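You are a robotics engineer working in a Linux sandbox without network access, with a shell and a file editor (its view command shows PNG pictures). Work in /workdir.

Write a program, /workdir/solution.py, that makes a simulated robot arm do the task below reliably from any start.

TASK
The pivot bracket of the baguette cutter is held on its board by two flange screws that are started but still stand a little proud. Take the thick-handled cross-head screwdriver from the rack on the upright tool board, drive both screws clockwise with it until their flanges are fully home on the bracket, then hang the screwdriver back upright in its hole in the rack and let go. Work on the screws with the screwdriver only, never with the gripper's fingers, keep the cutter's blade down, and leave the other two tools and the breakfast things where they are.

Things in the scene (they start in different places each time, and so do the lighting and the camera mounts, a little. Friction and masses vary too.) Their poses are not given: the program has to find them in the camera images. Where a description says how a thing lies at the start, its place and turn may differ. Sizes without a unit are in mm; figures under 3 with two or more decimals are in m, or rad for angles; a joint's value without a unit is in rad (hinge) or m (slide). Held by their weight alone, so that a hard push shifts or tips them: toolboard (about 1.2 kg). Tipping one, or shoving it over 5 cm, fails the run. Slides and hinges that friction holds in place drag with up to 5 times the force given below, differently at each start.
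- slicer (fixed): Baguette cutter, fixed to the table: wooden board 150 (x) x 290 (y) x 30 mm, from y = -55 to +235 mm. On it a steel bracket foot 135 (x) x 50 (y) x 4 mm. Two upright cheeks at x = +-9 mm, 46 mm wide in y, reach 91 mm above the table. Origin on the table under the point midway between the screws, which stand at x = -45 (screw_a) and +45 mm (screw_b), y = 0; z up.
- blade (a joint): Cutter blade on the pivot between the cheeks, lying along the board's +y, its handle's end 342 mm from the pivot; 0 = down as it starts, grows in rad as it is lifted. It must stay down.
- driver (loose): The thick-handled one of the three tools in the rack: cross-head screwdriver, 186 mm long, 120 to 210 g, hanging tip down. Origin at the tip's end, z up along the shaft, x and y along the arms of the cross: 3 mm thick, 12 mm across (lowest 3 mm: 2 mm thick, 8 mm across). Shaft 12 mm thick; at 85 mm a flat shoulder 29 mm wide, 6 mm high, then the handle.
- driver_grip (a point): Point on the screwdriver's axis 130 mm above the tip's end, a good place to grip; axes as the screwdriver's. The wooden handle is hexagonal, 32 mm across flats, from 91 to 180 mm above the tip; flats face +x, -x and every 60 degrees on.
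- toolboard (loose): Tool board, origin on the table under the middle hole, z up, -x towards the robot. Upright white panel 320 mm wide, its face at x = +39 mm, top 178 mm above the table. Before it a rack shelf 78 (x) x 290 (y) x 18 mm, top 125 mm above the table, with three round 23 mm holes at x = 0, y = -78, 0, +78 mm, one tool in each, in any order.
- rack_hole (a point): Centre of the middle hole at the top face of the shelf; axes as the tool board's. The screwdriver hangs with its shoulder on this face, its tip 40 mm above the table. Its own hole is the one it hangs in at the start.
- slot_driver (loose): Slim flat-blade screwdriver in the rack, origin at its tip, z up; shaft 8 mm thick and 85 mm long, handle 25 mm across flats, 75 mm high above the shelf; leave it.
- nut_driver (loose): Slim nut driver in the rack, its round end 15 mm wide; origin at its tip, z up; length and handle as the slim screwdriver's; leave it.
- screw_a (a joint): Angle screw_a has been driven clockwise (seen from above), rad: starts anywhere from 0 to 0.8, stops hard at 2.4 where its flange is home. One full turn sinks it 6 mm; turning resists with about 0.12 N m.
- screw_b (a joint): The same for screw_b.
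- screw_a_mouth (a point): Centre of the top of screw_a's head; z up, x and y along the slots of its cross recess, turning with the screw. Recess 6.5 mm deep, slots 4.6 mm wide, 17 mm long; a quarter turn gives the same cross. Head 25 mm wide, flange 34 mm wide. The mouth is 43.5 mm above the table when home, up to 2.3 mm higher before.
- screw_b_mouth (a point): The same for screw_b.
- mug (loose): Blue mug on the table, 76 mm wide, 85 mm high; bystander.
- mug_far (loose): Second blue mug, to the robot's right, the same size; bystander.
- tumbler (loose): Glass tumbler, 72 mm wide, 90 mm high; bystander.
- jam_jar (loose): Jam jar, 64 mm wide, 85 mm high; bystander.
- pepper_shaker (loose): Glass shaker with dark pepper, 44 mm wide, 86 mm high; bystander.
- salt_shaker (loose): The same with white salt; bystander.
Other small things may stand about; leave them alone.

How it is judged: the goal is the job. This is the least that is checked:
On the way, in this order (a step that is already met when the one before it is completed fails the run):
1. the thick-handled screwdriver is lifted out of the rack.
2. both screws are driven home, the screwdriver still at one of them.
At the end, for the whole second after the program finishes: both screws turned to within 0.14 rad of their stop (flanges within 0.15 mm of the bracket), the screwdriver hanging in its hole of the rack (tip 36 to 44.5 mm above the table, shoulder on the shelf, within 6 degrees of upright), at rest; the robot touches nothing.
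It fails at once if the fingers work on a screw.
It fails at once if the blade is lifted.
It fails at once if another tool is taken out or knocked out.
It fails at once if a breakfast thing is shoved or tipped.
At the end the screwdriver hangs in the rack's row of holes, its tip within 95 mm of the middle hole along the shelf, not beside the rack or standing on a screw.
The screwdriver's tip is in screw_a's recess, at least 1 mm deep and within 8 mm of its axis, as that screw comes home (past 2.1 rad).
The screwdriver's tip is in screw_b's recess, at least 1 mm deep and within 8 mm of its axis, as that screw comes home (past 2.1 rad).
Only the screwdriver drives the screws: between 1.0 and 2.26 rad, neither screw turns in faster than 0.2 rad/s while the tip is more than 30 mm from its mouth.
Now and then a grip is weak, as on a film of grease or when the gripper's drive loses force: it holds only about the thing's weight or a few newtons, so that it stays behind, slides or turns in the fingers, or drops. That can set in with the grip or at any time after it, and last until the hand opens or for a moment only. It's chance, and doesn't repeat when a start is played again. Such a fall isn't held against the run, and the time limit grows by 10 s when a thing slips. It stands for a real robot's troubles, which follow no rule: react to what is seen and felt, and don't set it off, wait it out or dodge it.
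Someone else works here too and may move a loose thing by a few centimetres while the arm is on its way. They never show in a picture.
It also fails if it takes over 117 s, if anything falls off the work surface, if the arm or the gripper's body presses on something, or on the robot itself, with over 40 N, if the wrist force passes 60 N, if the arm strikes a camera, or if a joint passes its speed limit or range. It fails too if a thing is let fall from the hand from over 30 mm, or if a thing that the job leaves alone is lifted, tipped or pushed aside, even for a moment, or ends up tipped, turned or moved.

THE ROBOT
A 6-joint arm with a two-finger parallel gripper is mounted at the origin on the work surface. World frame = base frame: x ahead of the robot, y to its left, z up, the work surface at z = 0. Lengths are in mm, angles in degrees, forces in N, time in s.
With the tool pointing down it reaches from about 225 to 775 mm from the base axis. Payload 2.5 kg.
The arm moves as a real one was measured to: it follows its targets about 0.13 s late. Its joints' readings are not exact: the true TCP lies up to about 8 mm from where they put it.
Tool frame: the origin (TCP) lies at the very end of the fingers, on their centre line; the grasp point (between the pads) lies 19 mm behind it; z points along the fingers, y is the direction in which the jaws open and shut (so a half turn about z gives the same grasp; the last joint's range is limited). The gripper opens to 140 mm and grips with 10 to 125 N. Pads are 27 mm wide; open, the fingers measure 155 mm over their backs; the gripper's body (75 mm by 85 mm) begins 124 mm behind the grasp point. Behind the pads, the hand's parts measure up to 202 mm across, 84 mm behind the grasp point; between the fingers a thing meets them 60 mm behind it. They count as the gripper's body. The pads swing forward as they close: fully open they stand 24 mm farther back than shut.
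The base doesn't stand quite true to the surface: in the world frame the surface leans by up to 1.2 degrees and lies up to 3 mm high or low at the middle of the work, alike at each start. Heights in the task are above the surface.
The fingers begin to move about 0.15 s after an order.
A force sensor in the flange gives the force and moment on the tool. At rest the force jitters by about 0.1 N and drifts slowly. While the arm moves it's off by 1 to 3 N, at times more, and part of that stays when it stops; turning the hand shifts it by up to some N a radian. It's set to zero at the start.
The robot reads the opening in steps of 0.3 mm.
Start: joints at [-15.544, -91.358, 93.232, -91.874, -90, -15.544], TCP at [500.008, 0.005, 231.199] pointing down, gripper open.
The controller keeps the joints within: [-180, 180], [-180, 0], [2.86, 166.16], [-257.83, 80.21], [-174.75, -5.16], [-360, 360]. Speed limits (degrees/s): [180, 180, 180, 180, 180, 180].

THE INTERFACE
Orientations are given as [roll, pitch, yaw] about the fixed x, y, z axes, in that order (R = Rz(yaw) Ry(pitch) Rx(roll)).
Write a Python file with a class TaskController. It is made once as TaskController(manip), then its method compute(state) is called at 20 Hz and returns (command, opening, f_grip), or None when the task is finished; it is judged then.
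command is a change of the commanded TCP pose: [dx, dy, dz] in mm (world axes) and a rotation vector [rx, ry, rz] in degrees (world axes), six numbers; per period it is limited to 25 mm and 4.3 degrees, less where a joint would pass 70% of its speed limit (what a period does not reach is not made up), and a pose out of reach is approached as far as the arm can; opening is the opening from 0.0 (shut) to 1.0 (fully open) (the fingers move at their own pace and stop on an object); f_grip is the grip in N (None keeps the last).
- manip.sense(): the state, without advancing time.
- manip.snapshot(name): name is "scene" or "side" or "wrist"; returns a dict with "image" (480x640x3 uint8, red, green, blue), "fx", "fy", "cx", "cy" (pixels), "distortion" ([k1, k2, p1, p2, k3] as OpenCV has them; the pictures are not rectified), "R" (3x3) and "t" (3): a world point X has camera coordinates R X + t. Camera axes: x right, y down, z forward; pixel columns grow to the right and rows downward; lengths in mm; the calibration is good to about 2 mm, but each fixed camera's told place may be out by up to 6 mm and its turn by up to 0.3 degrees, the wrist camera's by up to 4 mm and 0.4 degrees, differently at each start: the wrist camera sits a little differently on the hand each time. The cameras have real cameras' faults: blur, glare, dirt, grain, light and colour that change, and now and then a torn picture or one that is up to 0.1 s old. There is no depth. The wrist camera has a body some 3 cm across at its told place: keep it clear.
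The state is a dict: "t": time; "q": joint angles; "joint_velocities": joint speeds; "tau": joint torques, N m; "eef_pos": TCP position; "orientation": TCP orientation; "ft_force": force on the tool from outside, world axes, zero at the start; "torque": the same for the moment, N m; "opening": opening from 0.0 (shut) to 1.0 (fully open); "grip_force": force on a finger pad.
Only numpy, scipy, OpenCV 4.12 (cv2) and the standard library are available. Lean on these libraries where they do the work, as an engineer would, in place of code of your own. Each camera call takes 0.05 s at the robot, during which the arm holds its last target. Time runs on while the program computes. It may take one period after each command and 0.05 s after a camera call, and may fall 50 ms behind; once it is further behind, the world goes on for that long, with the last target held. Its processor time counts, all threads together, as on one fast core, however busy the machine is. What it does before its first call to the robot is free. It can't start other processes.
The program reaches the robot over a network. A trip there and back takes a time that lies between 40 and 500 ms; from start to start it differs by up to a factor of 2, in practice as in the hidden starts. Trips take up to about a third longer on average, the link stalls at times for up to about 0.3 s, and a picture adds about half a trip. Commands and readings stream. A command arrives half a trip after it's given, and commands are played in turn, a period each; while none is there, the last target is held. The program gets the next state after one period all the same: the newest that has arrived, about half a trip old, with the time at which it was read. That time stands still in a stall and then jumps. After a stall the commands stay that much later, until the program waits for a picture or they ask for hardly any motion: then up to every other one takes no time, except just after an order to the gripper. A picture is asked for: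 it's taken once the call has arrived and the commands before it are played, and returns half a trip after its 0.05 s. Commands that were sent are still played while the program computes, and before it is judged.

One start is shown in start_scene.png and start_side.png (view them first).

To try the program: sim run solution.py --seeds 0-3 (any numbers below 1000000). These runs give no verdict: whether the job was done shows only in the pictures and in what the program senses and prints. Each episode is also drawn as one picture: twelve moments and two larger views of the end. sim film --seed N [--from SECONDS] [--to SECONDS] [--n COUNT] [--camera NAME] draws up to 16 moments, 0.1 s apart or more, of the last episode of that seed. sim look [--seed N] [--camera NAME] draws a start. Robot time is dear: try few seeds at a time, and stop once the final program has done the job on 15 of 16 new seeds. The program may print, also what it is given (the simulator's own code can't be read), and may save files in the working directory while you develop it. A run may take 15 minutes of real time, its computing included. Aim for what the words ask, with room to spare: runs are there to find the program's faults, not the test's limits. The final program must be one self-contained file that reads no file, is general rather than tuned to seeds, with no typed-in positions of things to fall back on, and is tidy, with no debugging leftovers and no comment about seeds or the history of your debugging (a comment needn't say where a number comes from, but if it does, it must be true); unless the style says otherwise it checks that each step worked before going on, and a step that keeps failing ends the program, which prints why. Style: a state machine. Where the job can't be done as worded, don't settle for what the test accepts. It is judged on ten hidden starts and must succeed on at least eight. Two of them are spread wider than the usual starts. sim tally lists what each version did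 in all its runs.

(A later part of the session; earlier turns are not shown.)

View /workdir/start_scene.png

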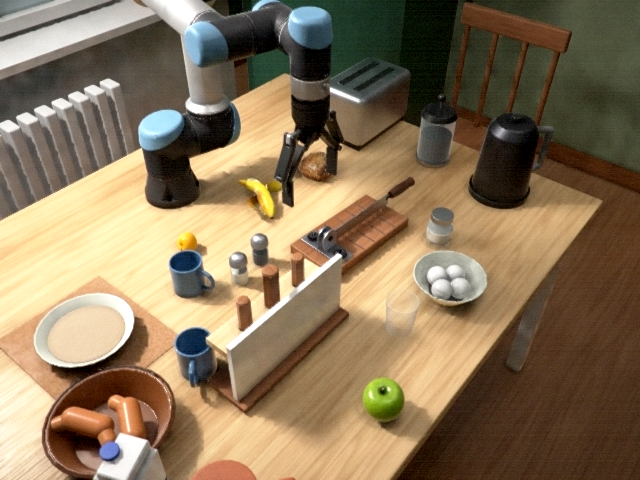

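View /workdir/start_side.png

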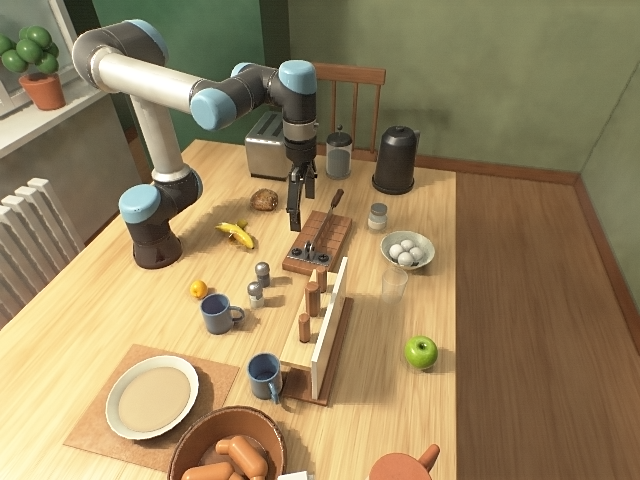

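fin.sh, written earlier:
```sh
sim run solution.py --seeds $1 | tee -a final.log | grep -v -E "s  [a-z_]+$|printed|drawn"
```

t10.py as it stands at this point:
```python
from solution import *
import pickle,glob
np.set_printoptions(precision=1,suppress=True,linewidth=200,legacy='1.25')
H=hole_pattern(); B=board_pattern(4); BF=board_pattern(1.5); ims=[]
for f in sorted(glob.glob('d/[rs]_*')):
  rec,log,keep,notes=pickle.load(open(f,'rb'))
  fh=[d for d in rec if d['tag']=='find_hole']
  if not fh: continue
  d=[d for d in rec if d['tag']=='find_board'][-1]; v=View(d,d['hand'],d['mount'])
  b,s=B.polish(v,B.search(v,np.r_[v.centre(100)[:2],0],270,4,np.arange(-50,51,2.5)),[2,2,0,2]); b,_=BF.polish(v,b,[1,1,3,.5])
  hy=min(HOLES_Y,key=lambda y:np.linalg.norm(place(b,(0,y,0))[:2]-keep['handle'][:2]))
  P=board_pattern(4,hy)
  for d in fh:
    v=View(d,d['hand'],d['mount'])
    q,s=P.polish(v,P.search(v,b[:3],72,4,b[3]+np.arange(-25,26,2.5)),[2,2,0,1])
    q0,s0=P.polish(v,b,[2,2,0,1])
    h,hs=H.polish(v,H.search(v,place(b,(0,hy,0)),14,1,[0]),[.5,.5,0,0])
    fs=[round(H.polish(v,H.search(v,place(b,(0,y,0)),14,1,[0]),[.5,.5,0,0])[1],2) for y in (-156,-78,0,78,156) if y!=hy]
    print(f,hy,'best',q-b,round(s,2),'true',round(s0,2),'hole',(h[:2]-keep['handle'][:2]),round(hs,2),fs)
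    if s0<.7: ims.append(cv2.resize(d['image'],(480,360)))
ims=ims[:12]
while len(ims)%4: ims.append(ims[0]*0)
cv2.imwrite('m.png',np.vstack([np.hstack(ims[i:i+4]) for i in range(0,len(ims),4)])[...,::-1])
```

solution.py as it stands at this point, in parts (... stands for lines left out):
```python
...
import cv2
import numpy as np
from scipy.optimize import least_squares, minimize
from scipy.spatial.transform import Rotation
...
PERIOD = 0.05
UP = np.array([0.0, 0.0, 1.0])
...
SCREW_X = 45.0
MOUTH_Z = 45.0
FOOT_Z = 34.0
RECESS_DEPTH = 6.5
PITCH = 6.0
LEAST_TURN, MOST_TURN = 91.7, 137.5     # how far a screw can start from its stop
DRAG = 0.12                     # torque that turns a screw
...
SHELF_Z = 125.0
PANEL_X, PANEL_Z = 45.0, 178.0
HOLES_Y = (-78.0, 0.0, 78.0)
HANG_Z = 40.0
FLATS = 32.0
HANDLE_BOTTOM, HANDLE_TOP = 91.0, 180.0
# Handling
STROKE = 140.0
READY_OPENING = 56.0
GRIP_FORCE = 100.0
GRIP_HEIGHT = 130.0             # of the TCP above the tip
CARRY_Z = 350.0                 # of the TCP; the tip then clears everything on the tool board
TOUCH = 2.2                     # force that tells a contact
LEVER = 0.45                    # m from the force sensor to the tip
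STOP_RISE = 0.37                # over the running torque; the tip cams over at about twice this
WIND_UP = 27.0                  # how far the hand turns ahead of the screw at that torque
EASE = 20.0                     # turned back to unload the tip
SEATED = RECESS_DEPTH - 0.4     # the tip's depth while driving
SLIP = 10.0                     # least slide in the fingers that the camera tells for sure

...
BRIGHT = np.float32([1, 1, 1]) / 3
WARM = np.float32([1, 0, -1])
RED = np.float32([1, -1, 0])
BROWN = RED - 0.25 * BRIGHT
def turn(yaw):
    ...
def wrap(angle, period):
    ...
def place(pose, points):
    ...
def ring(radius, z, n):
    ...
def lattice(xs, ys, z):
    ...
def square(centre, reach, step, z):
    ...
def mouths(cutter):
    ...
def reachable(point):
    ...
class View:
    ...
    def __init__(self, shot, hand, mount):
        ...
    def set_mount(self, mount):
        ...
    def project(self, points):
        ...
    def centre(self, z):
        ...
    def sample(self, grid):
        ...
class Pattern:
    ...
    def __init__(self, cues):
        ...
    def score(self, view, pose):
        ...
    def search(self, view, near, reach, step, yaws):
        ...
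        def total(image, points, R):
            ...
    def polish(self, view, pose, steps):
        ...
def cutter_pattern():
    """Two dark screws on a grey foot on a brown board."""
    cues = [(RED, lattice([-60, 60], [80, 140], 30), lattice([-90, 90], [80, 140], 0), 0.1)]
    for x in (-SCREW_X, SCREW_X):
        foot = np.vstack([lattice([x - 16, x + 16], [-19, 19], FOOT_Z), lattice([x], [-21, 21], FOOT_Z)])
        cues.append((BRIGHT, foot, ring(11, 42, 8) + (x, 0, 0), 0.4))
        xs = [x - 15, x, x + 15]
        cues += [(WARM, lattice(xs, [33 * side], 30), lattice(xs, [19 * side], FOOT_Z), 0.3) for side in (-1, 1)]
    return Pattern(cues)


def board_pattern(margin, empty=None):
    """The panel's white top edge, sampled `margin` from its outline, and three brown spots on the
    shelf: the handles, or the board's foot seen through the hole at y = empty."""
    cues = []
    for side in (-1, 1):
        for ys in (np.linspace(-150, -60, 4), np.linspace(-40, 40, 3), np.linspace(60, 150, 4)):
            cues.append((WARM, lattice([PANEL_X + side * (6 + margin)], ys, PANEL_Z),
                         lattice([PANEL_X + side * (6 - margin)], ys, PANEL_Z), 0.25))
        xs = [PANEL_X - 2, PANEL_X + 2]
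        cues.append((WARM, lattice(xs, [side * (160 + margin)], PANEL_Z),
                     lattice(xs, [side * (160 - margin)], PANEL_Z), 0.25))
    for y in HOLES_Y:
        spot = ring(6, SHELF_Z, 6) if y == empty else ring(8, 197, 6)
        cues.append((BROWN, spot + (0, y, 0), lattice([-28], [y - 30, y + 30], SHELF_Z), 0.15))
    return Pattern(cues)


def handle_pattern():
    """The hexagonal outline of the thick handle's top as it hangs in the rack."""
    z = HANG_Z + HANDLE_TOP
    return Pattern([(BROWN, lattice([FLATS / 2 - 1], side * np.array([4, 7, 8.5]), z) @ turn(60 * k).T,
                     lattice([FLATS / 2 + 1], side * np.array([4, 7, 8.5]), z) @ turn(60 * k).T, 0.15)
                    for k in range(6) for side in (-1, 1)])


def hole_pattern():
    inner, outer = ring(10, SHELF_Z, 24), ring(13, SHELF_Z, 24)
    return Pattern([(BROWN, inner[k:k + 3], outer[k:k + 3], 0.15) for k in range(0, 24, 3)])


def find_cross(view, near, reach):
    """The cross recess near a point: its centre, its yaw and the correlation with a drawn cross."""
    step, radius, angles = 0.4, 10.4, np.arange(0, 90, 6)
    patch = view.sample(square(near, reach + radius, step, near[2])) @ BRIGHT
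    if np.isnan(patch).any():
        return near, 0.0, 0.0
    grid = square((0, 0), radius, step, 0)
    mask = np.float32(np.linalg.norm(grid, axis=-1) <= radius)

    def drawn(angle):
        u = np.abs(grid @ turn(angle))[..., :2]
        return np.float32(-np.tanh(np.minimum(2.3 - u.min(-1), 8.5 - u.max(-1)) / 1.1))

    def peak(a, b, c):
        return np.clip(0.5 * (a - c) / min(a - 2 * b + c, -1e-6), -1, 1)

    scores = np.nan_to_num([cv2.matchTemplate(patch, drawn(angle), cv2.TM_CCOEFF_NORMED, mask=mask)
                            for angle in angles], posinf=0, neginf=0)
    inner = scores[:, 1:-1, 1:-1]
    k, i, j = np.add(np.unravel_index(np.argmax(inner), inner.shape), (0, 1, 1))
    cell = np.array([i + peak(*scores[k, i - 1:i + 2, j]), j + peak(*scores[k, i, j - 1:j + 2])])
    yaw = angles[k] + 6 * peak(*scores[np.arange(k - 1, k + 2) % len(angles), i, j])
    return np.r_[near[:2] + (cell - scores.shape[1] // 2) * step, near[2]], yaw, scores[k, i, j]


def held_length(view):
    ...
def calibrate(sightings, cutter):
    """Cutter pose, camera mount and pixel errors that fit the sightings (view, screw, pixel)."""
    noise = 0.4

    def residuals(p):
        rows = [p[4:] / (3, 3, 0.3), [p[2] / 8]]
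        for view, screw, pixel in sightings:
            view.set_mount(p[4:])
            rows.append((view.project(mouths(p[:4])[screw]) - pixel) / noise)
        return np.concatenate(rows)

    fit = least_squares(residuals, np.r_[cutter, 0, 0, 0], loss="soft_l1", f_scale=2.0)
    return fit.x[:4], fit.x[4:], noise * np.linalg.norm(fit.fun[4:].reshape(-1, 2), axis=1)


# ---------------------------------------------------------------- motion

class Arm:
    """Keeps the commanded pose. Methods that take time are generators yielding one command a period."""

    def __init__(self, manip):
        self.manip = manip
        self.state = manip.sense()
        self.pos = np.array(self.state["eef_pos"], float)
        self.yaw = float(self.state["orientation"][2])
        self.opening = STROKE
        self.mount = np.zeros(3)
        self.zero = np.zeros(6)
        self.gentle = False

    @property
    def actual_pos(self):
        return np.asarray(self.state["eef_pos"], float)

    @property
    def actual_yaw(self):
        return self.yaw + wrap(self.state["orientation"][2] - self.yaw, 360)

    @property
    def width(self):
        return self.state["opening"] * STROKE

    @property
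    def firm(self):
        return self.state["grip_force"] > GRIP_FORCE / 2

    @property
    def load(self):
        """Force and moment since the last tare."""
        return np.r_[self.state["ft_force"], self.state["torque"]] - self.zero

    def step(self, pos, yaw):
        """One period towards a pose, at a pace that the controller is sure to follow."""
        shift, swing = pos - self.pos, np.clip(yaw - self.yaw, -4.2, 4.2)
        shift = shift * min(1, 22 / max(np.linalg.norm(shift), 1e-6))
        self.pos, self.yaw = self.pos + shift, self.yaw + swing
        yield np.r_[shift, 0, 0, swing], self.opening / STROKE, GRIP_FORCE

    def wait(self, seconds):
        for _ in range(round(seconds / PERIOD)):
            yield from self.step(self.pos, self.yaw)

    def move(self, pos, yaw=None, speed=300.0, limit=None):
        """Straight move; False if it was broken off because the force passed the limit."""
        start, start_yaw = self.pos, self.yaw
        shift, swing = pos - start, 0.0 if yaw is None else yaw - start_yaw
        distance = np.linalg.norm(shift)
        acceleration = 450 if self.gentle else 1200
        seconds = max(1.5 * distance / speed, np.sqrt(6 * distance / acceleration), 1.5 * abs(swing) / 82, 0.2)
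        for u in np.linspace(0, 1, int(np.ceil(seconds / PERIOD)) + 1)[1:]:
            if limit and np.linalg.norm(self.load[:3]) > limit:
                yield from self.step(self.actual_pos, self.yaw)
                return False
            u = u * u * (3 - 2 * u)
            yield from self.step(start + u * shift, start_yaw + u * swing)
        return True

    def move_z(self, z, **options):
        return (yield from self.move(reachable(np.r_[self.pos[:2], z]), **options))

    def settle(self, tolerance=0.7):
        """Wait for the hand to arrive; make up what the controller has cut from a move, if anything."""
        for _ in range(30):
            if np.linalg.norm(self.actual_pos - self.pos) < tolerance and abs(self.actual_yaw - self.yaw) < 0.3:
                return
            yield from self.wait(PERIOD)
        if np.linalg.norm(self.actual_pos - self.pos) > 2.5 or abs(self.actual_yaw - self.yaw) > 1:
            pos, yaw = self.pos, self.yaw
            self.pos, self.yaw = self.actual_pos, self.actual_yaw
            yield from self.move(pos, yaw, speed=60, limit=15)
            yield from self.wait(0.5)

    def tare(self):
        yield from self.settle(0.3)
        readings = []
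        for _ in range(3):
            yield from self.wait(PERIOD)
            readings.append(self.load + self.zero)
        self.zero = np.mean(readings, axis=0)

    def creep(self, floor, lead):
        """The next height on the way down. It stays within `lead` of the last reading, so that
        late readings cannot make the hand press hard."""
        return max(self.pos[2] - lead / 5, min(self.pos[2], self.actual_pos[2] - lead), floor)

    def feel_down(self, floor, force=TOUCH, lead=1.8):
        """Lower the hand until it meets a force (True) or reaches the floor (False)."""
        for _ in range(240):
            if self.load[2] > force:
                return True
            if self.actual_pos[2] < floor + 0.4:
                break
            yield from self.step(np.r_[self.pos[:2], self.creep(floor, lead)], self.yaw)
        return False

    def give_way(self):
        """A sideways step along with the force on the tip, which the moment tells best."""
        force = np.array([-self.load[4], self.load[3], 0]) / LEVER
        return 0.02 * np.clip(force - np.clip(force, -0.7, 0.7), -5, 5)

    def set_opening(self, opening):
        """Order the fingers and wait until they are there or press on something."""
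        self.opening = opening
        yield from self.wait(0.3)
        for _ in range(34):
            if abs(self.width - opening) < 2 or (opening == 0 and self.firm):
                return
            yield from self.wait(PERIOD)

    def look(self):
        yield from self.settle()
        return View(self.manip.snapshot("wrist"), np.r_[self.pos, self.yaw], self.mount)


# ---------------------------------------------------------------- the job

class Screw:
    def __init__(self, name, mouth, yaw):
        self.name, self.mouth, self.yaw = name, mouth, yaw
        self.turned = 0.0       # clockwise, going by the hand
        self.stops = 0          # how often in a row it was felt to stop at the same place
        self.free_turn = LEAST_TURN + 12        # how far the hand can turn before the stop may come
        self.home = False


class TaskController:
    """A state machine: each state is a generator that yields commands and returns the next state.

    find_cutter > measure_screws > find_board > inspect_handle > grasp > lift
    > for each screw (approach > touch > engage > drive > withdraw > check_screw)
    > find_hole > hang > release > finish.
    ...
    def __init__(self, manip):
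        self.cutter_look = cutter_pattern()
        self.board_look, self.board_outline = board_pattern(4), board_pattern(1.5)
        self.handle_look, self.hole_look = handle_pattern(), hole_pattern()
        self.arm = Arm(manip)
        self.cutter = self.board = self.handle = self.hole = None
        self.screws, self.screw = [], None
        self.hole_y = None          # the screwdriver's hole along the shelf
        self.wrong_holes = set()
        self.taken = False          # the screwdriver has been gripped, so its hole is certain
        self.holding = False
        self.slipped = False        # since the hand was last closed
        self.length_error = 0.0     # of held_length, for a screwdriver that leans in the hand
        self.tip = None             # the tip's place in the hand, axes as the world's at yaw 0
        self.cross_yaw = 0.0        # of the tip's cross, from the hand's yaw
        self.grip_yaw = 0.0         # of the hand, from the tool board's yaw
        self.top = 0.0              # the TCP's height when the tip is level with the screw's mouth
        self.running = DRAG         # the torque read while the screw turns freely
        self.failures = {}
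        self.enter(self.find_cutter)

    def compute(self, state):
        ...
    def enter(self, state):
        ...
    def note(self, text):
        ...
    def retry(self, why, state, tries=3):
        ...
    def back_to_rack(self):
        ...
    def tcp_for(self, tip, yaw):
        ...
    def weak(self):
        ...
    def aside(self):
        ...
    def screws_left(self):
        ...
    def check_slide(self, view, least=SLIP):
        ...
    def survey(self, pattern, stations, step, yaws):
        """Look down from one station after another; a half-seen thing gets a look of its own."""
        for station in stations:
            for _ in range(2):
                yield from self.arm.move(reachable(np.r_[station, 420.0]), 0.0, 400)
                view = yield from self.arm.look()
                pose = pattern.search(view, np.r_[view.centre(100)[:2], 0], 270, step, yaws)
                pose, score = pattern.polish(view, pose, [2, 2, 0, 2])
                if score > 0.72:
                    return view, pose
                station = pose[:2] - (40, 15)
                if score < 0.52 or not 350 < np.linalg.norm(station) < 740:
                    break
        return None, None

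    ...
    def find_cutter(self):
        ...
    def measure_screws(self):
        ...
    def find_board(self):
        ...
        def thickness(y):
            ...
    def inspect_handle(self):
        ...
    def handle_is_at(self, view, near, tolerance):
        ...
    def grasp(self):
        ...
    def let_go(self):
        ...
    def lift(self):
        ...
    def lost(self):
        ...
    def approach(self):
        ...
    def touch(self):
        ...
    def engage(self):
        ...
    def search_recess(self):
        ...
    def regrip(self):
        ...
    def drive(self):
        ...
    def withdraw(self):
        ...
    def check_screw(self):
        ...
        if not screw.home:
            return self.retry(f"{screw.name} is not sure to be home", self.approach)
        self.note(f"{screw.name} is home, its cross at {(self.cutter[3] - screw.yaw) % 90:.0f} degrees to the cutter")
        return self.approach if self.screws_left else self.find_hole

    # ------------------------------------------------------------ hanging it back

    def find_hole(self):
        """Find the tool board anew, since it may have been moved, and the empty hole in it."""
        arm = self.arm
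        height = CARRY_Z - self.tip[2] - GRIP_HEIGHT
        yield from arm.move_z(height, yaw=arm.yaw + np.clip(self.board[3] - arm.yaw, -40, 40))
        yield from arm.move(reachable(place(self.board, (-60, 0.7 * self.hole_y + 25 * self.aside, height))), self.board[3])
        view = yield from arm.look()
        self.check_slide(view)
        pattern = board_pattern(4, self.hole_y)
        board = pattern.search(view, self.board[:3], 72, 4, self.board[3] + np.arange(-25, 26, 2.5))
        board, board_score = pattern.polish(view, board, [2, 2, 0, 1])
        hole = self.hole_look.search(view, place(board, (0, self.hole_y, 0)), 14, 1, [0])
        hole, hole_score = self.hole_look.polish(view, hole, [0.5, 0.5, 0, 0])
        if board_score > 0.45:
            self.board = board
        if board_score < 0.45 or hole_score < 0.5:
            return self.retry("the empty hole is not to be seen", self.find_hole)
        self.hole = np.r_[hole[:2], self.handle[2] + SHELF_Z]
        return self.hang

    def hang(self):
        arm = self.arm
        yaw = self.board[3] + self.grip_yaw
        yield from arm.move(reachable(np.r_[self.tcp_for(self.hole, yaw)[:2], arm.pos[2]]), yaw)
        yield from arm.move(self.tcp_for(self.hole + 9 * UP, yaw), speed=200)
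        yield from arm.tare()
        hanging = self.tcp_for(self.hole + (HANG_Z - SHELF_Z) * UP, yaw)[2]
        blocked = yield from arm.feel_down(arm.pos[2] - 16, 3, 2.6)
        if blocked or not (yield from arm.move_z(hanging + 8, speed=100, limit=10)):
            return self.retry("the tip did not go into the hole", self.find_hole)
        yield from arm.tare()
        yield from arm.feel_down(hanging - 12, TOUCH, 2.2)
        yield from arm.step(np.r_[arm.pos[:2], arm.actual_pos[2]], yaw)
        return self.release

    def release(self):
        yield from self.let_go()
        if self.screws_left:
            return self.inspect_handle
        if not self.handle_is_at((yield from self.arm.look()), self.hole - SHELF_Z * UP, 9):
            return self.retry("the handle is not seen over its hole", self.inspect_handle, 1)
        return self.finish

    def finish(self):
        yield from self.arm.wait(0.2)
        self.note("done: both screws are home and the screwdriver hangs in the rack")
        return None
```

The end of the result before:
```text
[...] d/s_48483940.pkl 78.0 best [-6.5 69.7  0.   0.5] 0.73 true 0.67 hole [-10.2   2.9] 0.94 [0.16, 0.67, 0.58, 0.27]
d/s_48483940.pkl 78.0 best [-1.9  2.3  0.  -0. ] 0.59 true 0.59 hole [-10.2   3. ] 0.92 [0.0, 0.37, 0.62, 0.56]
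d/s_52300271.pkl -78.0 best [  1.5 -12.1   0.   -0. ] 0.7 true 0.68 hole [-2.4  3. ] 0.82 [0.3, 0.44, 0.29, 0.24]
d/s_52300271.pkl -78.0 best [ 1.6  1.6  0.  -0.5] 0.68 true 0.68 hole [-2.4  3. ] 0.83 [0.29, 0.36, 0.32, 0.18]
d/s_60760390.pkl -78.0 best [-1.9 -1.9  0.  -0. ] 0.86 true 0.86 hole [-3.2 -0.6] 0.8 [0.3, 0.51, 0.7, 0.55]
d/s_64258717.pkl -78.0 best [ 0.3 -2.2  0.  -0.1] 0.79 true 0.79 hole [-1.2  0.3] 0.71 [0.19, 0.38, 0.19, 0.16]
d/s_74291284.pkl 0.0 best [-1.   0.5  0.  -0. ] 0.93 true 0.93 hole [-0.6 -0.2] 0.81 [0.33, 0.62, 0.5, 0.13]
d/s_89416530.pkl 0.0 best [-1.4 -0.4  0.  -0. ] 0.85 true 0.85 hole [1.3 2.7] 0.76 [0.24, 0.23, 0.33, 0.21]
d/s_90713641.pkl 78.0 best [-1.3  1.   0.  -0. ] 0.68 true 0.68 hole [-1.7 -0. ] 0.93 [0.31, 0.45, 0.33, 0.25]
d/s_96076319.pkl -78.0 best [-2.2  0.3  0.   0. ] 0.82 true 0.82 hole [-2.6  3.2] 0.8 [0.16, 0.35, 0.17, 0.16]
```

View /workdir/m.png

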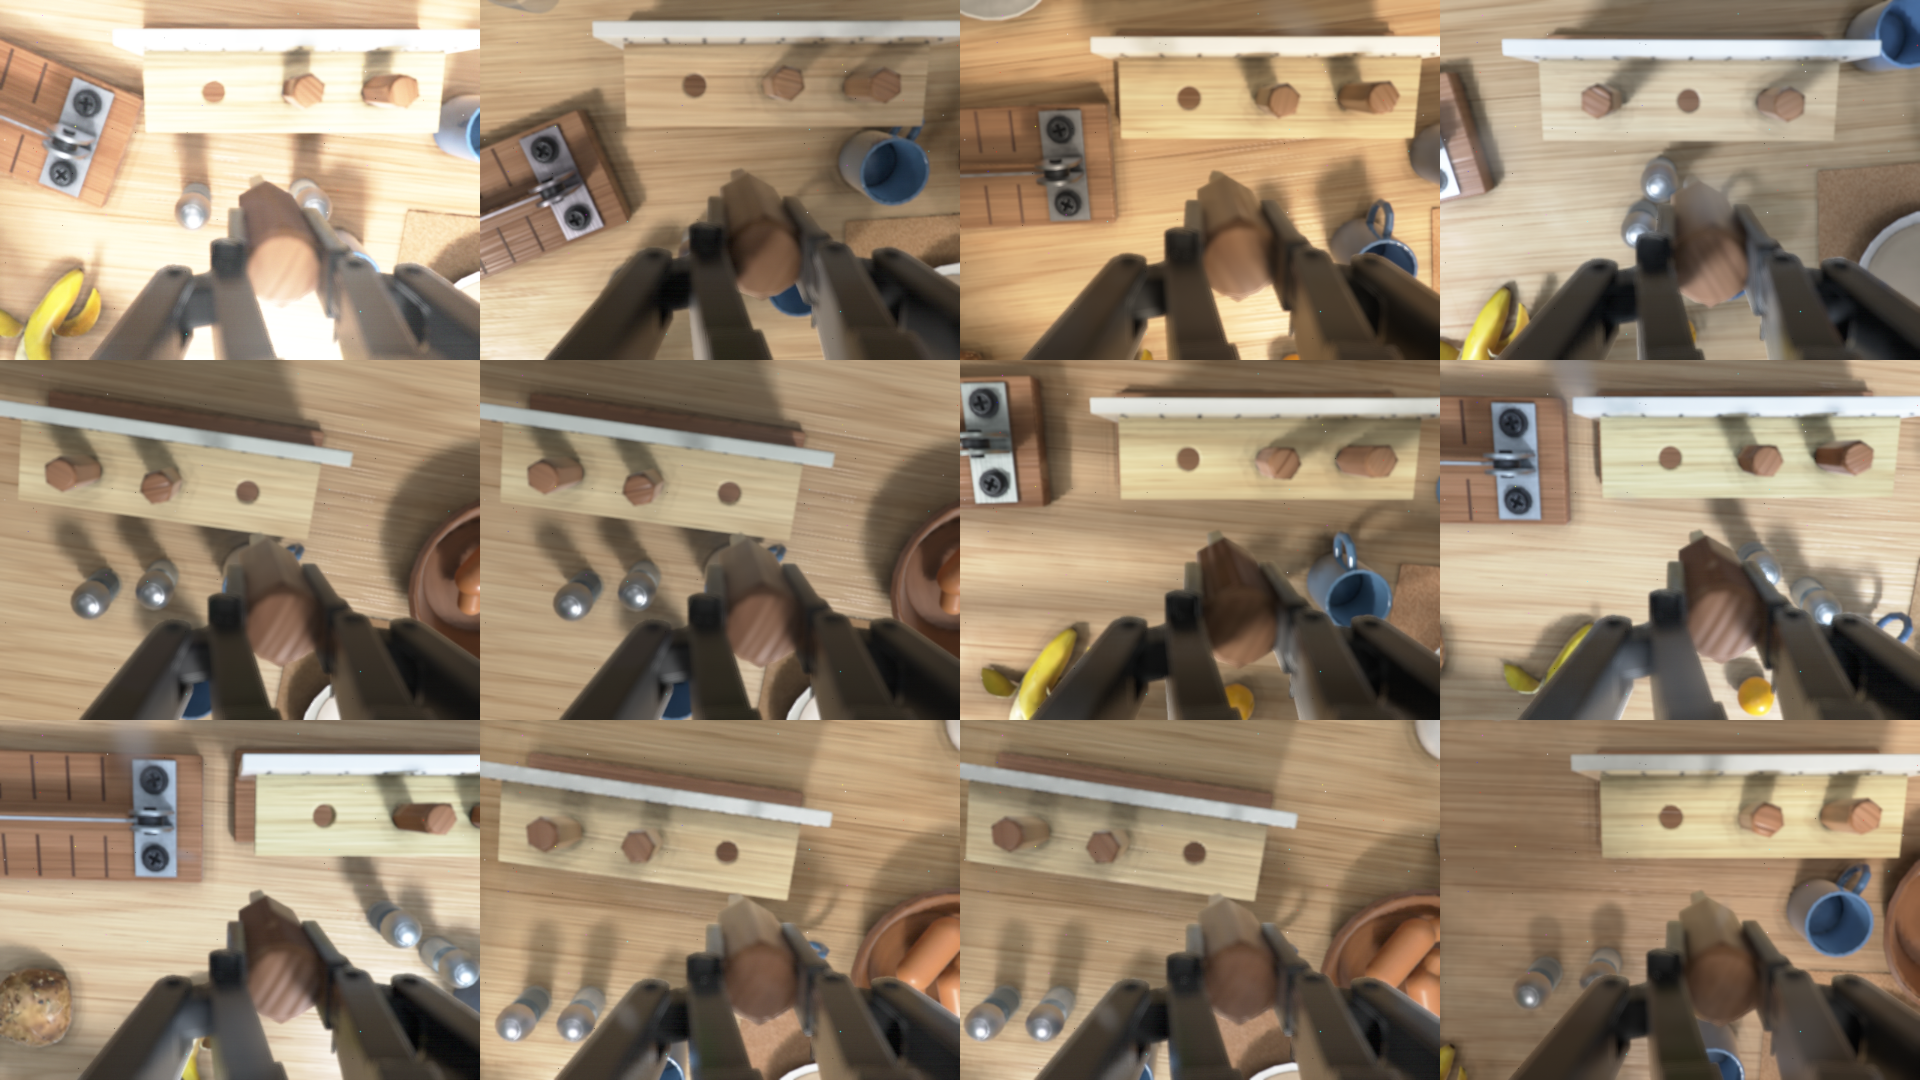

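```bash
cd /workdir; python3 - <<'E'
s=open('solution.py').read()
def rep(a,b):
    global s
    assert s.count(a)==1,a
    s=s.replace(a,b)
def between(a,b,new):
    global s
    i=s.index(a); j=s.index(b,i); s=s[:i]+new+s[j:]
rep('''    """The panel's white top edge, sampled `margin` from its outline, and three brown spots on the
    shelf: the handles, or the board's foot seen through the hole at y = empty."""''','''    """The panel's white top edge, sampled `margin` from its outline, and the three brown handles;
    at y = empty, a hole in place of the handle."""''')
between("        spot = ring(6, SHELF_Z, 6)","    return Pattern(cues)",'''        if y == empty:
            cues += hole_cues(y, 4.5)
        else:
            cues.append((BROWN, ring(8, 197, 6) + (0, y, 0), lattice([-28], [y - 30, y + 30], SHELF_Z), 0.15))
''')
between("def hole_pattern","def find_cross","")
rep("def board_pattern(",'''def hole_cues(y, margin):
    """A hole in the shelf, through which the board's brown foot shows."""
    inner, outer = (ring(11.5 + side * margin, SHELF_Z, 18) + (0, y, 0) for side in (-1, 1))
    return [(BROWN, inner[k:k + 3], outer[k:k + 3], 0.15) for k in range(0, 18, 3)]


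def board_pattern(''')
rep("handle_pattern(), hole_pattern()","handle_pattern(), Pattern(hole_cues(0, 1.5))")
rep("            for _ in range(2):\n","            for enough in (0.79, 0.7):\n")
rep("if score > 0.72:","if score > enough:")
between("    def find_hole","    def release",'''    def find_hole(self):
        """Find the tool board anew, since it may have been moved, with all of it in the picture."""
        arm = self.arm
        height = CARRY_Z - self.tip[2] - GRIP_HEIGHT
        yield from arm.move_z(height, yaw=arm.yaw + np.clip(self.board[3] - arm.yaw, -40, 40))
        yield from arm.move(reachable(place(self.board, (-60, -15 + 25 * self.aside, height))), self.board[3])
        view = yield from arm.look()
        self.check_slide(view)
        pattern = board_pattern(4, self.hole_y)
        board = pattern.search(view, self.board[:3], 66, 3, self.board[3] + np.arange(-25, 26, 2.5))
        board, score = pattern.polish(view, board, [2, 2, 0, 1])
        if score < 0.66:
            return self.retry("the board with its empty hole is not to be seen", self.find_hole)
        self.board = board
        return self.aim_at_hole

    def aim_at_hole(self):
        """Measure the hole from nearly straight above, the tip held back so that it hides nothing."""
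        arm = self.arm
        near, yaw = place(self.board, (0, self.hole_y, 0)), self.board[3] + self.grip_yaw
        yield from arm.move(reachable(np.r_[near[:2], arm.pos[2]] + turn(yaw) @ (-45, 15 * self.aside, 0)), yaw)
        view = yield from arm.look()
        hole = self.hole_look.search(view, near, 10, 1, [0])
        hole, score = self.hole_look.polish(view, hole, [0.5, 0.5, 0, 0])
        if score < 0.6:
            return self.retry("the hole is not where it was expected", self.find_hole)
        self.hole[:2] = hole[:2]
        return self.hang

    def hang(self):
        """Feel the tip into the hole, then lower the screwdriver until its shoulder meets the shelf."""
        arm, yaw = self.arm, self.arm.yaw
        yield from arm.move(reachable(np.r_[self.tcp_for(self.hole, yaw)[:2], arm.pos[2]]))
        yield from arm.move(self.tcp_for(self.hole + 9 * UP, yaw), speed=200)
        yield from arm.tare()
        hanging = self.tcp_for(self.hole + (HANG_Z - SHELF_Z) * UP, yaw)[2]
        blocked = yield from arm.feel_down(arm.pos[2] - 16, 3, 2.6)
        if blocked or not (yield from arm.move_z(hanging + 8, speed=100, limit=10)):
            return self.retry("the tip did not go into the hole", self.find_hole)
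        yield from arm.tare()
        # A weak grip may slide on the handle before it passes on a force that can be felt.
        if not (yield from arm.feel_down(hanging - 12, TOUCH, 2.2)) and not self.weak:
            return self.retry("the shoulder did not meet the shelf", self.find_hole)
        yield from arm.step(np.r_[arm.pos[:2], arm.actual_pos[2]], yaw)
        return self.release

''')
rep("> find_hole > hang >","> find_hole > aim_at_hole > hang >")
open('solution.py','w').write(s)
E
sed -i 's/H=hole_pattern()/H=Pattern(hole_cues(0,1.5))/; s/b\[:3\],72,4,/b[:3],66,3,/' t10.py
python3 - <<'E'
s=open('/workdir/t10.py').read()
s=s.replace("    print(f,hy,","    al=[round(P.polish(v,P.search(v,place(b,(0,y,0)),40,3,b[3]+np.arange(-25,26,2.5)),[2,2,0,1])[1],2) for y in (-70,70)]\n    print(f,hy,'alias',al,")
open('/workdir/t10.py','w').write(s)
E
python3 t10.py
```

```text
d/r_07831707.pkl -78.0 alias [0.43, 0.55] best [-2.2  0.9  0.   0. ] 0.9 true 0.9 hole [-1.6 -1.1] 0.77 [0.21, 0.43, 0.4, 0.23]
d/r_33051456.pkl 78.0 alias [0.47, 0.54] best [-2.9  0.3  0.   0.1] 0.72 true 0.72 hole [-0.8  1. ] 0.87 [0.39, 0.54, 0.47, 0.4]
d/r_35810850.pkl 78.0 alias [0.45, 0.41] best [-2.2 -1.1  0.   0. ] 0.74 true 0.74 hole [-1.2  0.7] 0.82 [0.14, 0.37, 0.38, 0.14]
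d/r_63017546.pkl -78.0 alias [0.48, 0.5] best [-1.9  0.7  0.  -0. ] 0.91 true 0.91 hole [0.1 0.2] 0.86 [0.25, 0.41, 0.44, 0.23]
d/r_75207015.pkl 0.0 alias [0.44, 0.41] best [-2.1  0.9  0.  -0. ] 0.87 true 0.87 hole [-1.2  1. ] 0.74 [0.23, 0.35, 0.29, 0.1]
d/r_83347017.pkl 0.0 alias [0.53, 0.54] best [-1.7 -0.3  0.  -0.1] 0.94 true 0.94 hole [-2.5 -0.2] 0.9 [0.21, 0.34, 0.38, 0.2]
d/s_03730558.pkl 0.0 alias [0.61, 0.6] best [-1.3 -0.6  0.   0.2] 0.96 true 0.96 hole [-2.8  3.3] 0.97 [0.42, 0.5, 0.45, 0.28]
d/s_22328535.pkl 78.0 alias [0.54, 0.6] best [-2.6  1.4  0.  -0.1] 0.78 true 0.78 hole [0.5 0.1] 0.9 [0.3, 0.49, 0.35, 0.34]
d/s_28065980.pkl -78.0 alias [0.44, 0.45] best [-0.  -2.9  0.   0. ] 0.88 true 0.85 hole [-0.4 -0.3] 0.79 [0.17, 0.39, 0.32, 0.22]
d/s_29316969.pkl 0.0 alias [0.52, 0.52] best [-1.9  1.7  0.  -0. ] 0.77 true 0.77 hole [-2.2  2. ] 0.85 [0.15, 0.46, 0.34, 0.15]
d/s_31224236.pkl -78.0 alias [0.44, 0.52] best [-1.5 -1.3  0.   0.1] 0.93 true 0.87 hole [-2.1  1.2] 0.89 [0.14, 0.37, 0.4, 0.16]
d/s_31279328.pkl -78.0 alias [0.48, 0.48] best [ 0.7  1.3  0.  -0.9] 0.76 true 0.76 hole [-0.8  2.7] 0.85 [0.2, 0.42, 0.42, 0.19]
d/s_31279328.pkl -78.0 alias [0.48, 0.49] best [ 1.   1.5  0.  -0.5] 0.76 true 0.76 hole [-0.7  2.6] 0.85 [0.21, 0.46, 0.43, 0.18]
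d/s_34977350.pkl 78.0 alias [0.45, 0.51] best [-2.9 -1.   0.  -0.3] 0.77 true 0.77 hole [-1.   3.5] 0.91 [0.2, 0.45, 0.3, 0.26]
d/s_48483940.pkl 78.0 alias [0.62, 0.6] best [-1.4  0.9  0.   0.2] 0.76 true 0.76 hole [-10.3   2.9] 0.94 [0.16, 0.72, 0.6, 0.27]
d/s_48483940.pkl 78.0 alias [0.44, 0.47] best [-1.8  2.4  0.  -0. ] 0.71 true 0.71 hole [-10.3   3.1] 0.92 [0.0, 0.33, 0.67, 0.61]
d/s_52300271.pkl -78.0 alias [0.53, 0.49] best [1.4 0.7 0.  0.5] 0.77 true 0.77 hole [-2.6  2.9] 0.82 [0.28, 0.44, 0.3, 0.24]
d/s_52300271.pkl -78.0 alias [0.51, 0.49] best [ 1.9  0.5  0.  -0.4] 0.77 true 0.77 hole [-2.6  2.8] 0.83 [0.3, 0.38, 0.32, 0.14]
d/s_60760390.pkl -78.0 alias [0.55, 0.56] best [-1.5  0.4  0.   0.2] 0.89 true 0.89 hole [-3.3 -0.6] 0.81 [0.29, 0.52, 0.72, 0.54]
d/s_64258717.pkl -78.0 alias [0.42, 0.52] best [ 1.6  0.6  0.  -0.7] 0.82 true 0.82 hole [-1.3  0.3] 0.71 [0.2, 0.39, 0.28, 0.16]
d/s_74291284.pkl 0.0 alias [0.61, 0.53] best [-1.2  1.2  0.   0. ] 0.93 true 0.93 hole [-0.7 -0.3] 0.81 [0.32, 0.62, 0.51, 0.13]
d/s_89416530.pkl 0.0 alias [0.41, 0.46] best [-1.   0.2  0.   0.1] 0.87 true 0.87 hole [1.3 2.8] 0.76 [0.21, 0.24, 0.33, 0.2]
d/s_90713641.pkl 78.0 alias [0.49, 0.51] best [-1.3 -0.   0.  -0.1] 0.77 true 0.77 hole [-1.6 -0. ] 0.94 [0.28, 0.45, 0.51, 0.24]
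d/s_96076319.pkl -78.0 alias [0.5, 0.48] best [-1.7  0.3  0.   0.3] 0.86 true 0.86 hole [-2.6  3.3] 0.8 [0.16, 0.35, 0.17, 0.21]
Traceback (most recent call last):
  File "/workdir/t10.py", line 24, in <module>
    cv2.imwrite('m.png',np.vstack([np.hstack(ims[i:i+4]) for i in range(0,len(ims),4)])[...,::-1])
                        ~~~~~~~~~^^^^^^^^^^^^^^^^^^^^^^^^^^^^^^^^^^^^^^^^^^^^^^^^^^^^^^
ValueError: need at least one array to concatenate
```

```bash
cd /workdir; awk 'length>120' solution.py; bash fin.sh 107; bash fin.sh 200-207
```

```text
seed 107: ran (67.4 s, 0.06 s of it while the program computed)
  peaks (forces smoothed over 0.04 s; joint_speed as a share of its limit): {'wrist_N': 19.52, 'joint_speed': 0.46}
      32.0 s  screw_a turned 110 degrees, to a stop
      35.0 s  screw_a is home, its cross at 27 degrees to the cutter
      48.3 s  screw_b turned 130 degrees, to a stop
      51.0 s  screw_b is home, its cross at 77 degrees to the cutter
      65.9 s  done: both screws are home and the screwdriver hangs in the rack
1 run
seed 200: ran (77.71 s, 0.06 s of it while the program computed)
  peaks (forces smoothed over 0.04 s; joint_speed as a share of its limit): {'wrist_N': 17.85, 'joint_speed': 0.45}
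      36.8 s  screw_a turned 110 degrees, to a stop
      40.2 s  screw_a is home, its cross at 28 degrees to the cutter
      56.0 s  screw_b turned 109 degrees, to a stop
      59.2 s  screw_b is home, its cross at 75 degrees to the cutter
      76.1 s  done: both screws are home and the screwdriver hangs in the rack
seed 201: ran (67.53 s, 0.05 s of it while the program computed)
  peaks (forces smoothed over 0.04 s; joint_speed as a share of its limit): {'wrist_N': 20.16, 'joint_speed': 0.45}
      31.7 s  screw_a turned 103 degrees, to a stop
      34.4 s  screw_a is home, its cross at 27 degrees to the cutter
      48.3 s  screw_b turned 110 degrees, to a stop
      51.1 s  screw_b is home, its cross at 76 degrees to the cutter
      66.1 s  done: both screws are home and the screwdriver hangs in the rack
seed 202: ran (67.62 s, 0.05 s of it while the program computed)
  peaks (forces smoothed over 0.04 s; joint_speed as a share of its limit): {'wrist_N': 15.42, 'joint_speed': 0.45}
      32.3 s  screw_a turned 120 degrees, to a stop
      35.2 s  screw_a is home, its cross at 28 degrees to the cutter
      49.1 s  screw_b turned 114 degrees, to a stop
      52.0 s  screw_b is home, its cross at 75 degrees to the cutter
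      66.1 s  done: both screws are home and the screwdriver hangs in the rack
seed 203: ran (74.28 s, 0.06 s of it while the program computed)
  peaks (forces smoothed over 0.04 s; joint_speed as a share of its limit): {'wrist_N': 14.25, 'joint_speed': 0.45}
      35.9 s  screw_a turned 130 degrees, to a stop
      38.9 s  screw_a is home, its cross at 29 degrees to the cutter
      53.6 s  screw_b turned 131 degrees, to a stop
      56.6 s  screw_b is home, its cross at 77 degrees to the cutter
      72.8 s  done: both screws are home and the screwdriver hangs in the rack
seed 204: ran (79.67 s, 0.05 s of it while the program computed)
  peaks (forces smoothed over 0.04 s; joint_speed as a share of its limit): {'wrist_N': 14.26, 'joint_speed': 0.45}
      37.0 s  screw_a turned 97 degrees, to a stop
      40.1 s  screw_a is home, its cross at 28 degrees to the cutter
      57.8 s  screw_b turned 125 degrees, to a stop
      61.0 s  screw_b is home, its cross at 78 degrees to the cutter
      78.0 s  done: both screws are home and the screwdriver hangs in the rack
seed 205: ran (67.45 s, 0.05 s of it while the program computed)
  peaks (forces smoothed over 0.04 s; joint_speed as a share of its limit): {'wrist_N': 13.52, 'joint_speed': 0.45}
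      31.4 s  screw_a turned 108 degrees, to a stop
      34.1 s  screw_a is home, its cross at 28 degrees to the cutter
      48.1 s  screw_b turned 116 degrees, to a stop
      51.0 s  screw_b is home, its cross at 77 degrees to the cutter
      66.0 s  done: both screws are home and the screwdriver hangs in the rack
seed 206: ran (70.48 s, 0.05 s of it while the program computed)
  peaks (forces smoothed over 0.04 s; joint_speed as a share of its limit): {'wrist_N': 16.14, 'joint_speed': 0.45}
      31.6 s  screw_a turned 93 degrees, to a stop
      34.5 s  screw_a is home, its cross at 26 degrees to the cutter
      50.5 s  screw_b turned 128 degrees, to a stop
      53.5 s  screw_b is home, its cross at 77 degrees to the cutter
      69.0 s  done: both screws are home and the screwdriver hangs in the rack
seed 207: ran (71.7 s, 0.05 s of it while the program computed)
  peaks (forces smoothed over 0.04 s; joint_speed as a share of its limit): {'wrist_N': 18.97, 'joint_speed': 0.46}
      34.2 s  screw_a turned 119 degrees, to a stop
      37.3 s  screw_a is home, its cross at 27 degrees to the cutter
      51.3 s  screw_b turned 105 degrees, to a stop
      54.3 s  screw_b is home, its cross at 76 degrees to the cutter
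      70.2 s  done: both screws are home and the screwdriver hangs in the rack
8 run
```

```bash
cd /workdir; bash fin.sh 208-215; python3 - <<'E'
import cv2,numpy as np,glob,os
ims=[]
for s in range(200,216):
    f=sorted(glob.glob(f'pics/film_*_{s}.png'),key=os.path.getmtime)[-1]
    im=cv2.imread(f)[675:]; im=np.hstack([cv2.resize(im[:,:600],(280,210)),im[130:340,770:980]]); cv2.putText(im,str(s),(5,205),0,.6,(0,255,255),2); ims.append(im)
cv2.imwrite('m.png',np.vstack([np.hstack(ims[i:i+4]) for i in range(0,16,4)]))
E
sim tally | tail -20; sed -n '/^seed 200:/,$p' final.log | grep -c search_recess
```

View /workdir/m.png

```text
seed 208: ran (71.59 s, 0.06 s of it while the program computed)
  peaks (forces smoothed over 0.04 s; joint_speed as a share of its limit): {'wrist_N': 13.44, 'joint_speed': 0.45}
      33.5 s  screw_a turned 92 degrees, to a stop
      36.5 s  screw_a is home, its cross at 26 degrees to the cutter
      50.8 s  screw_b turned 99 degrees, to a stop
      53.8 s  screw_b is home, its cross at 77 degrees to the cutter
      70.0 s  done: both screws are home and the screwdriver hangs in the rack
seed 209: ran (71.06 s, 0.06 s of it while the program computed)
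  peaks (forces smoothed over 0.04 s; joint_speed as a share of its limit): {'wrist_N': 12.25, 'joint_speed': 0.45}
      35.2 s  screw_a turned 127 degrees, to a stop
      38.1 s  screw_a is home, its cross at 28 degrees to the cutter
      51.5 s  screw_b turned 102 degrees, to a stop
      54.5 s  screw_b is home, its cross at 75 degrees to the cutter
      69.6 s  done: both screws are home and the screwdriver hangs in the rack
seed 210: ran (69.43 s, 0.06 s of it while the program computed)
  peaks (forces smoothed over 0.04 s; joint_speed as a share of its limit): {'wrist_N': 15.59, 'joint_speed': 0.45}
      32.8 s  screw_a turned 97 degrees, to a stop
      35.7 s  screw_a is home, its cross at 28 degrees to the cutter
      48.6 s  screw_b turned 108 degrees, to a stop
      51.5 s  screw_b is home, its cross at 77 degrees to the cutter
      67.9 s  done: both screws are home and the screwdriver hangs in the rack
seed 211: ran (68.16 s, 0.06 s of it while the program computed)
  peaks (forces smoothed over 0.04 s; joint_speed as a share of its limit): {'wrist_N': 14.33, 'joint_speed': 0.45}
      34.0 s  screw_a turned 120 degrees, to a stop
      36.9 s  screw_a is home, its cross at 28 degrees to the cutter
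      49.1 s  screw_b turned 89 degrees, to a stop
      52.0 s  screw_b is home, its cross at 76 degrees to the cutter
      66.6 s  done: both screws are home and the screwdriver hangs in the rack
seed 212: ran (78.51 s, 0.05 s of it while the program computed)
  peaks (forces smoothed over 0.04 s; joint_speed as a share of its limit): {'wrist_N': 15.98, 'joint_speed': 0.47}
      37.7 s  screw_a turned 126 degrees, to a stop
      40.7 s  screw_a is home, its cross at 28 degrees to the cutter
      58.5 s  screw_b turned 129 degrees, to a stop
      61.5 s  screw_b is home, its cross at 75 degrees to the cutter
      76.9 s  done: both screws are home and the screwdriver hangs in the rack
seed 213: ran (77.43 s, 0.05 s of it while the program computed)
  peaks (forces smoothed over 0.04 s; joint_speed as a share of its limit): {'wrist_N': 14.22, 'joint_speed': 0.46}
      36.1 s  screw_a turned 104 degrees, to a stop
      39.4 s  screw_a is home, its cross at 27 degrees to the cutter
      54.7 s  screw_b turned 122 degrees, to a stop
      57.9 s  screw_b is home, its cross at 78 degrees to the cutter
      75.8 s  done: both screws are home and the screwdriver hangs in the rack
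seed 214: ran (71.71 s, 0.05 s of it while the program computed)
  peaks (forces smoothed over 0.04 s; joint_speed as a share of its limit): {'wrist_N': 13.81, 'joint_speed': 0.45}
      35.5 s  screw_a turned 114 degrees, to a stop
      38.4 s  screw_a is home, its cross at 28 degrees to the cutter
      51.6 s  screw_b turned 96 degrees, to a stop
      54.6 s  screw_b is home, its cross at 76 degrees to the cutter
      70.2 s  done: both screws are home and the screwdriver hangs in the rack
seed 215: ran (75.7 s)
  peaks (forces smoothed over 0.04 s; joint_speed as a share of its limit): {'wrist_N': 17.36, 'joint_speed': 0.47}
      35.5 s  screw_a turned 111 degrees, to a stop
      38.4 s  screw_a is home, its cross at 28 degrees to the cutter
      55.4 s  screw_b turned 131 degrees, to a stop
      58.4 s  screw_b is home, its cross at 76 degrees to the cutter
      74.2 s  done: both screws are home and the screwdriver hangs in the rack
8 run
versions 1-4: 19 runs
version 5, dev.py: 2 runs, on seeds 1,5; peak wrist force 19 N, highest fall 0 mm, largest shift of a thing to be left alone 0 mm
version 6, dev.py: 6 runs, on seeds 0,2-4,6-7; peak wrist force 17 N, highest fall 0 mm, largest shift of a thing to be left alone 0 mm
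version 7, exp.py: 2 runs, on seeds 3-4; peak wrist force 15 N, highest fall 0 mm, largest shift of a thing to be left alone 0 mm
version 8, dev.py: 8 runs, on seeds 10-17; peak wrist force 20 N, highest fall 1 mm, largest shift of a thing to be left alone 0 mm
version 9, fault.py: 2 runs, on seeds 12,18; peak wrist force 18 N, highest fall 0 mm, largest shift of a thing to be left alone 0 mm
version 10, fault.py: 2 runs, on seeds 19-20; peak wrist force 17 N, highest fall 16 mm, largest shift of a thing to be left alone 0 mm
version 11, fault.py: 2 runs, on seeds 19,21; peak wrist force 17 N, highest fall 0 mm, largest shift of a thing to be left alone 0 mm
version 12, fault.py: 2 runs, on seeds 20,22; peak wrist force 15 N, highest fall 0 mm, largest shift of a thing to be left alone 0 mm
version 13, fault.py: 1 runs, on seeds 23; peak wrist force 16 N, highest fall 0 mm, largest shift of a thing to be left alone 0 mm
version 14, solution.py: 8 runs, on seeds 100-107; peak wrist force 22 N, highest fall 7 mm, largest shift of a thing to be left alone 0 mm
version 15, dev.py: 1 runs, on seeds 107; peak wrist force 16 N, highest fall 14 mm, largest shift of a thing to be left alone 0 mm
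version 16, solution.py as it stands: 17 runs, on seeds 107,200-215; peak wrist force 20 N, highest fall 0 mm, largest shift of a thing to be left alone 0 mm
8
```

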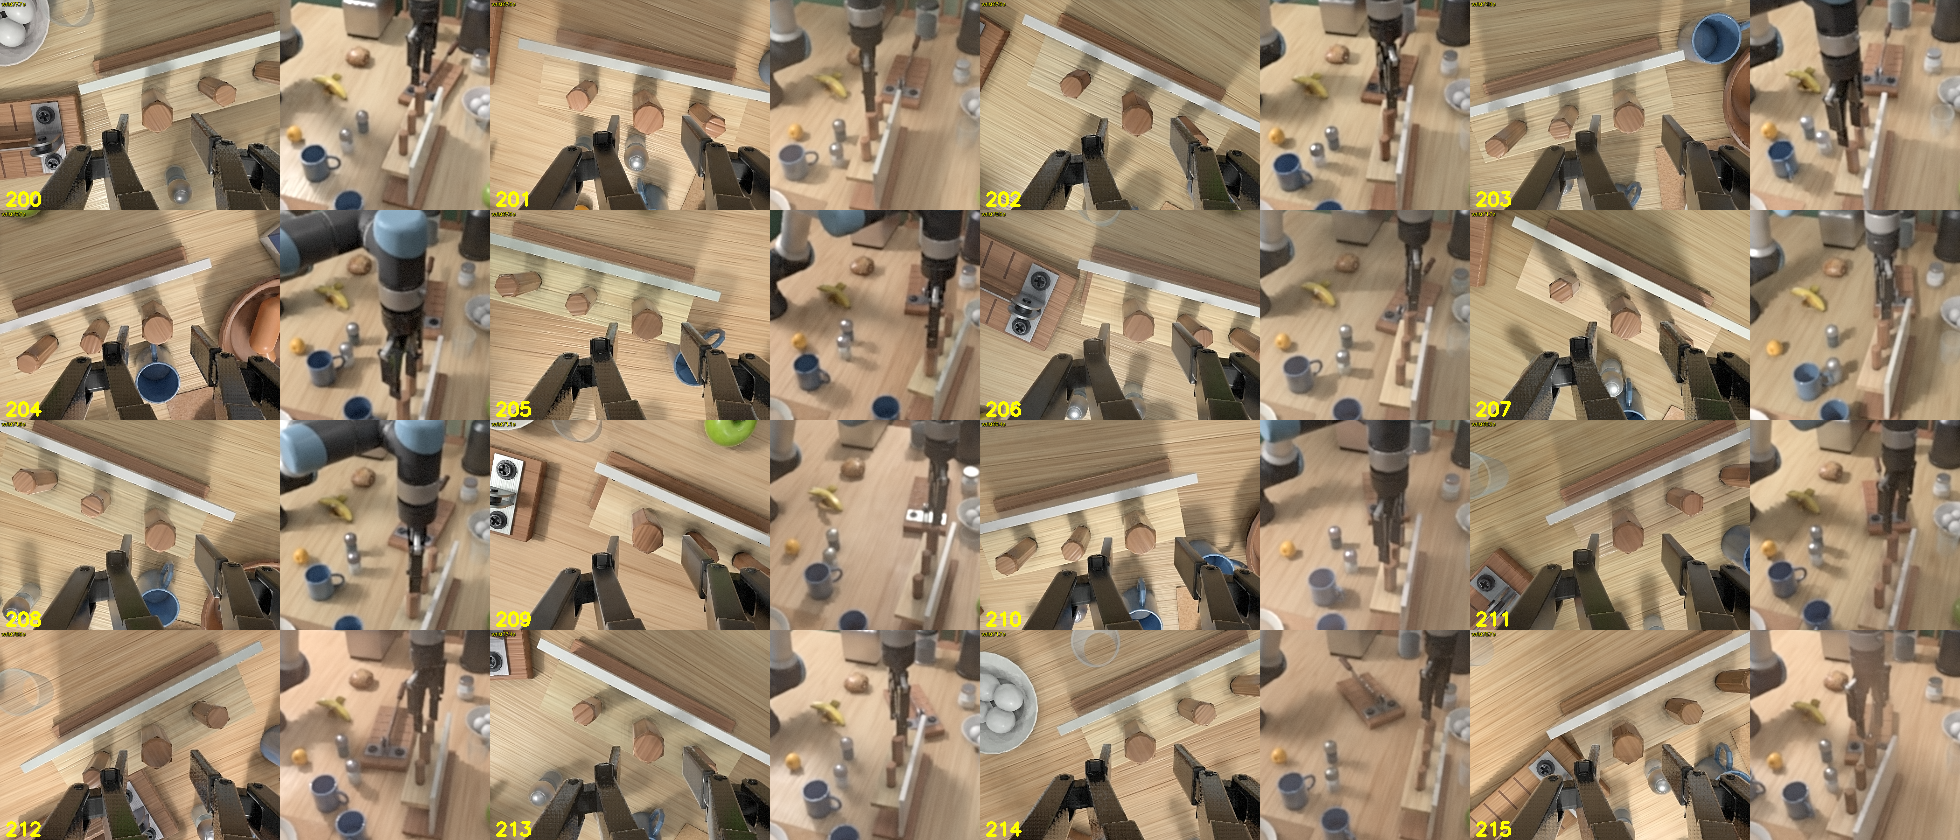

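```bash
cd /workdir; cp solution.py /tmp/tested.py; sed -i 's/# m from the force sensor to the tip/# moment read per newton of sideways force on the tip, m/' solution.py; python3 -c "
import ast;print(ast.dump(ast.parse(open('solution.py').read()))==ast.dump(ast.parse(open('/tmp/tested.py').read())))"; sed -n 1,56p solution.py; grep -n -i -E "seed|debug|pickle|open\(" solution.py; wc -l solution.py
```

```text
True
"""Drive the baguette cutter's two flange screws home with the thick screwdriver, then hang it up.

The hand always points down, so its pose is a position and a yaw. Everything is found with the
wrist camera, whose mount is calibrated on the screws. Units are mm, degrees, N and N m.
An object's pose is (x, y, dz, yaw), dz being the height of the table under it.
"""
import cv2
import numpy as np
from scipy.optimize import least_squares, minimize
from scipy.spatial.transform import Rotation

cv2.setNumThreads(1)

PERIOD = 0.05
UP = np.array([0.0, 0.0, 1.0])

# Cutter
SCREW_X = 45.0
MOUTH_Z = 45.0
FOOT_Z = 34.0
RECESS_DEPTH = 6.5
PITCH = 6.0
LEAST_TURN, MOST_TURN = 91.7, 137.5     # how far a screw can start from its stop
DRAG = 0.12                     # torque that turns a screw

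# Tool board and screwdriver (the screwdriver's heights are above its tip)
SHELF_Z = 125.0
PANEL_X, PANEL_Z = 45.0, 178.0
HOLES_Y = (-78.0, 0.0, 78.0)
HANG_Z = 40.0
FLATS = 32.0
HANDLE_BOTTOM, HANDLE_TOP = 91.0, 180.0

# Handling
STROKE = 140.0
READY_OPENING = 56.0
GRIP_FORCE = 100.0
GRIP_HEIGHT = 130.0             # of the TCP above the tip
CARRY_Z = 350.0                 # of the TCP; the tip then clears everything on the tool board
TOUCH = 2.2                     # force that tells a contact
LEVER = 0.45                    # moment read per newton of sideways force on the tip, m
STOP_RISE = 0.37                # over the running torque; the tip cams over at about twice this
WIND_UP = 27.0                  # how far the hand turns ahead of the screw at that torque
EASE = 20.0                     # turned back to unload the tip
SEATED = RECESS_DEPTH - 0.4     # the tip's depth while driving
SLIP = 10.0                     # least slide in the fingers that the camera tells for sure

# Weights on the logarithms of red, green and blue
BRIGHT = np.float32([1, 1, 1]) / 3
WARM = np.float32([1, 0, -1])
RED = np.float32([1, -1, 0])
BROWN = RED - 0.25 * BRIGHT


# ---------------------------------------------------------------- geometry

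859 solution.py
```

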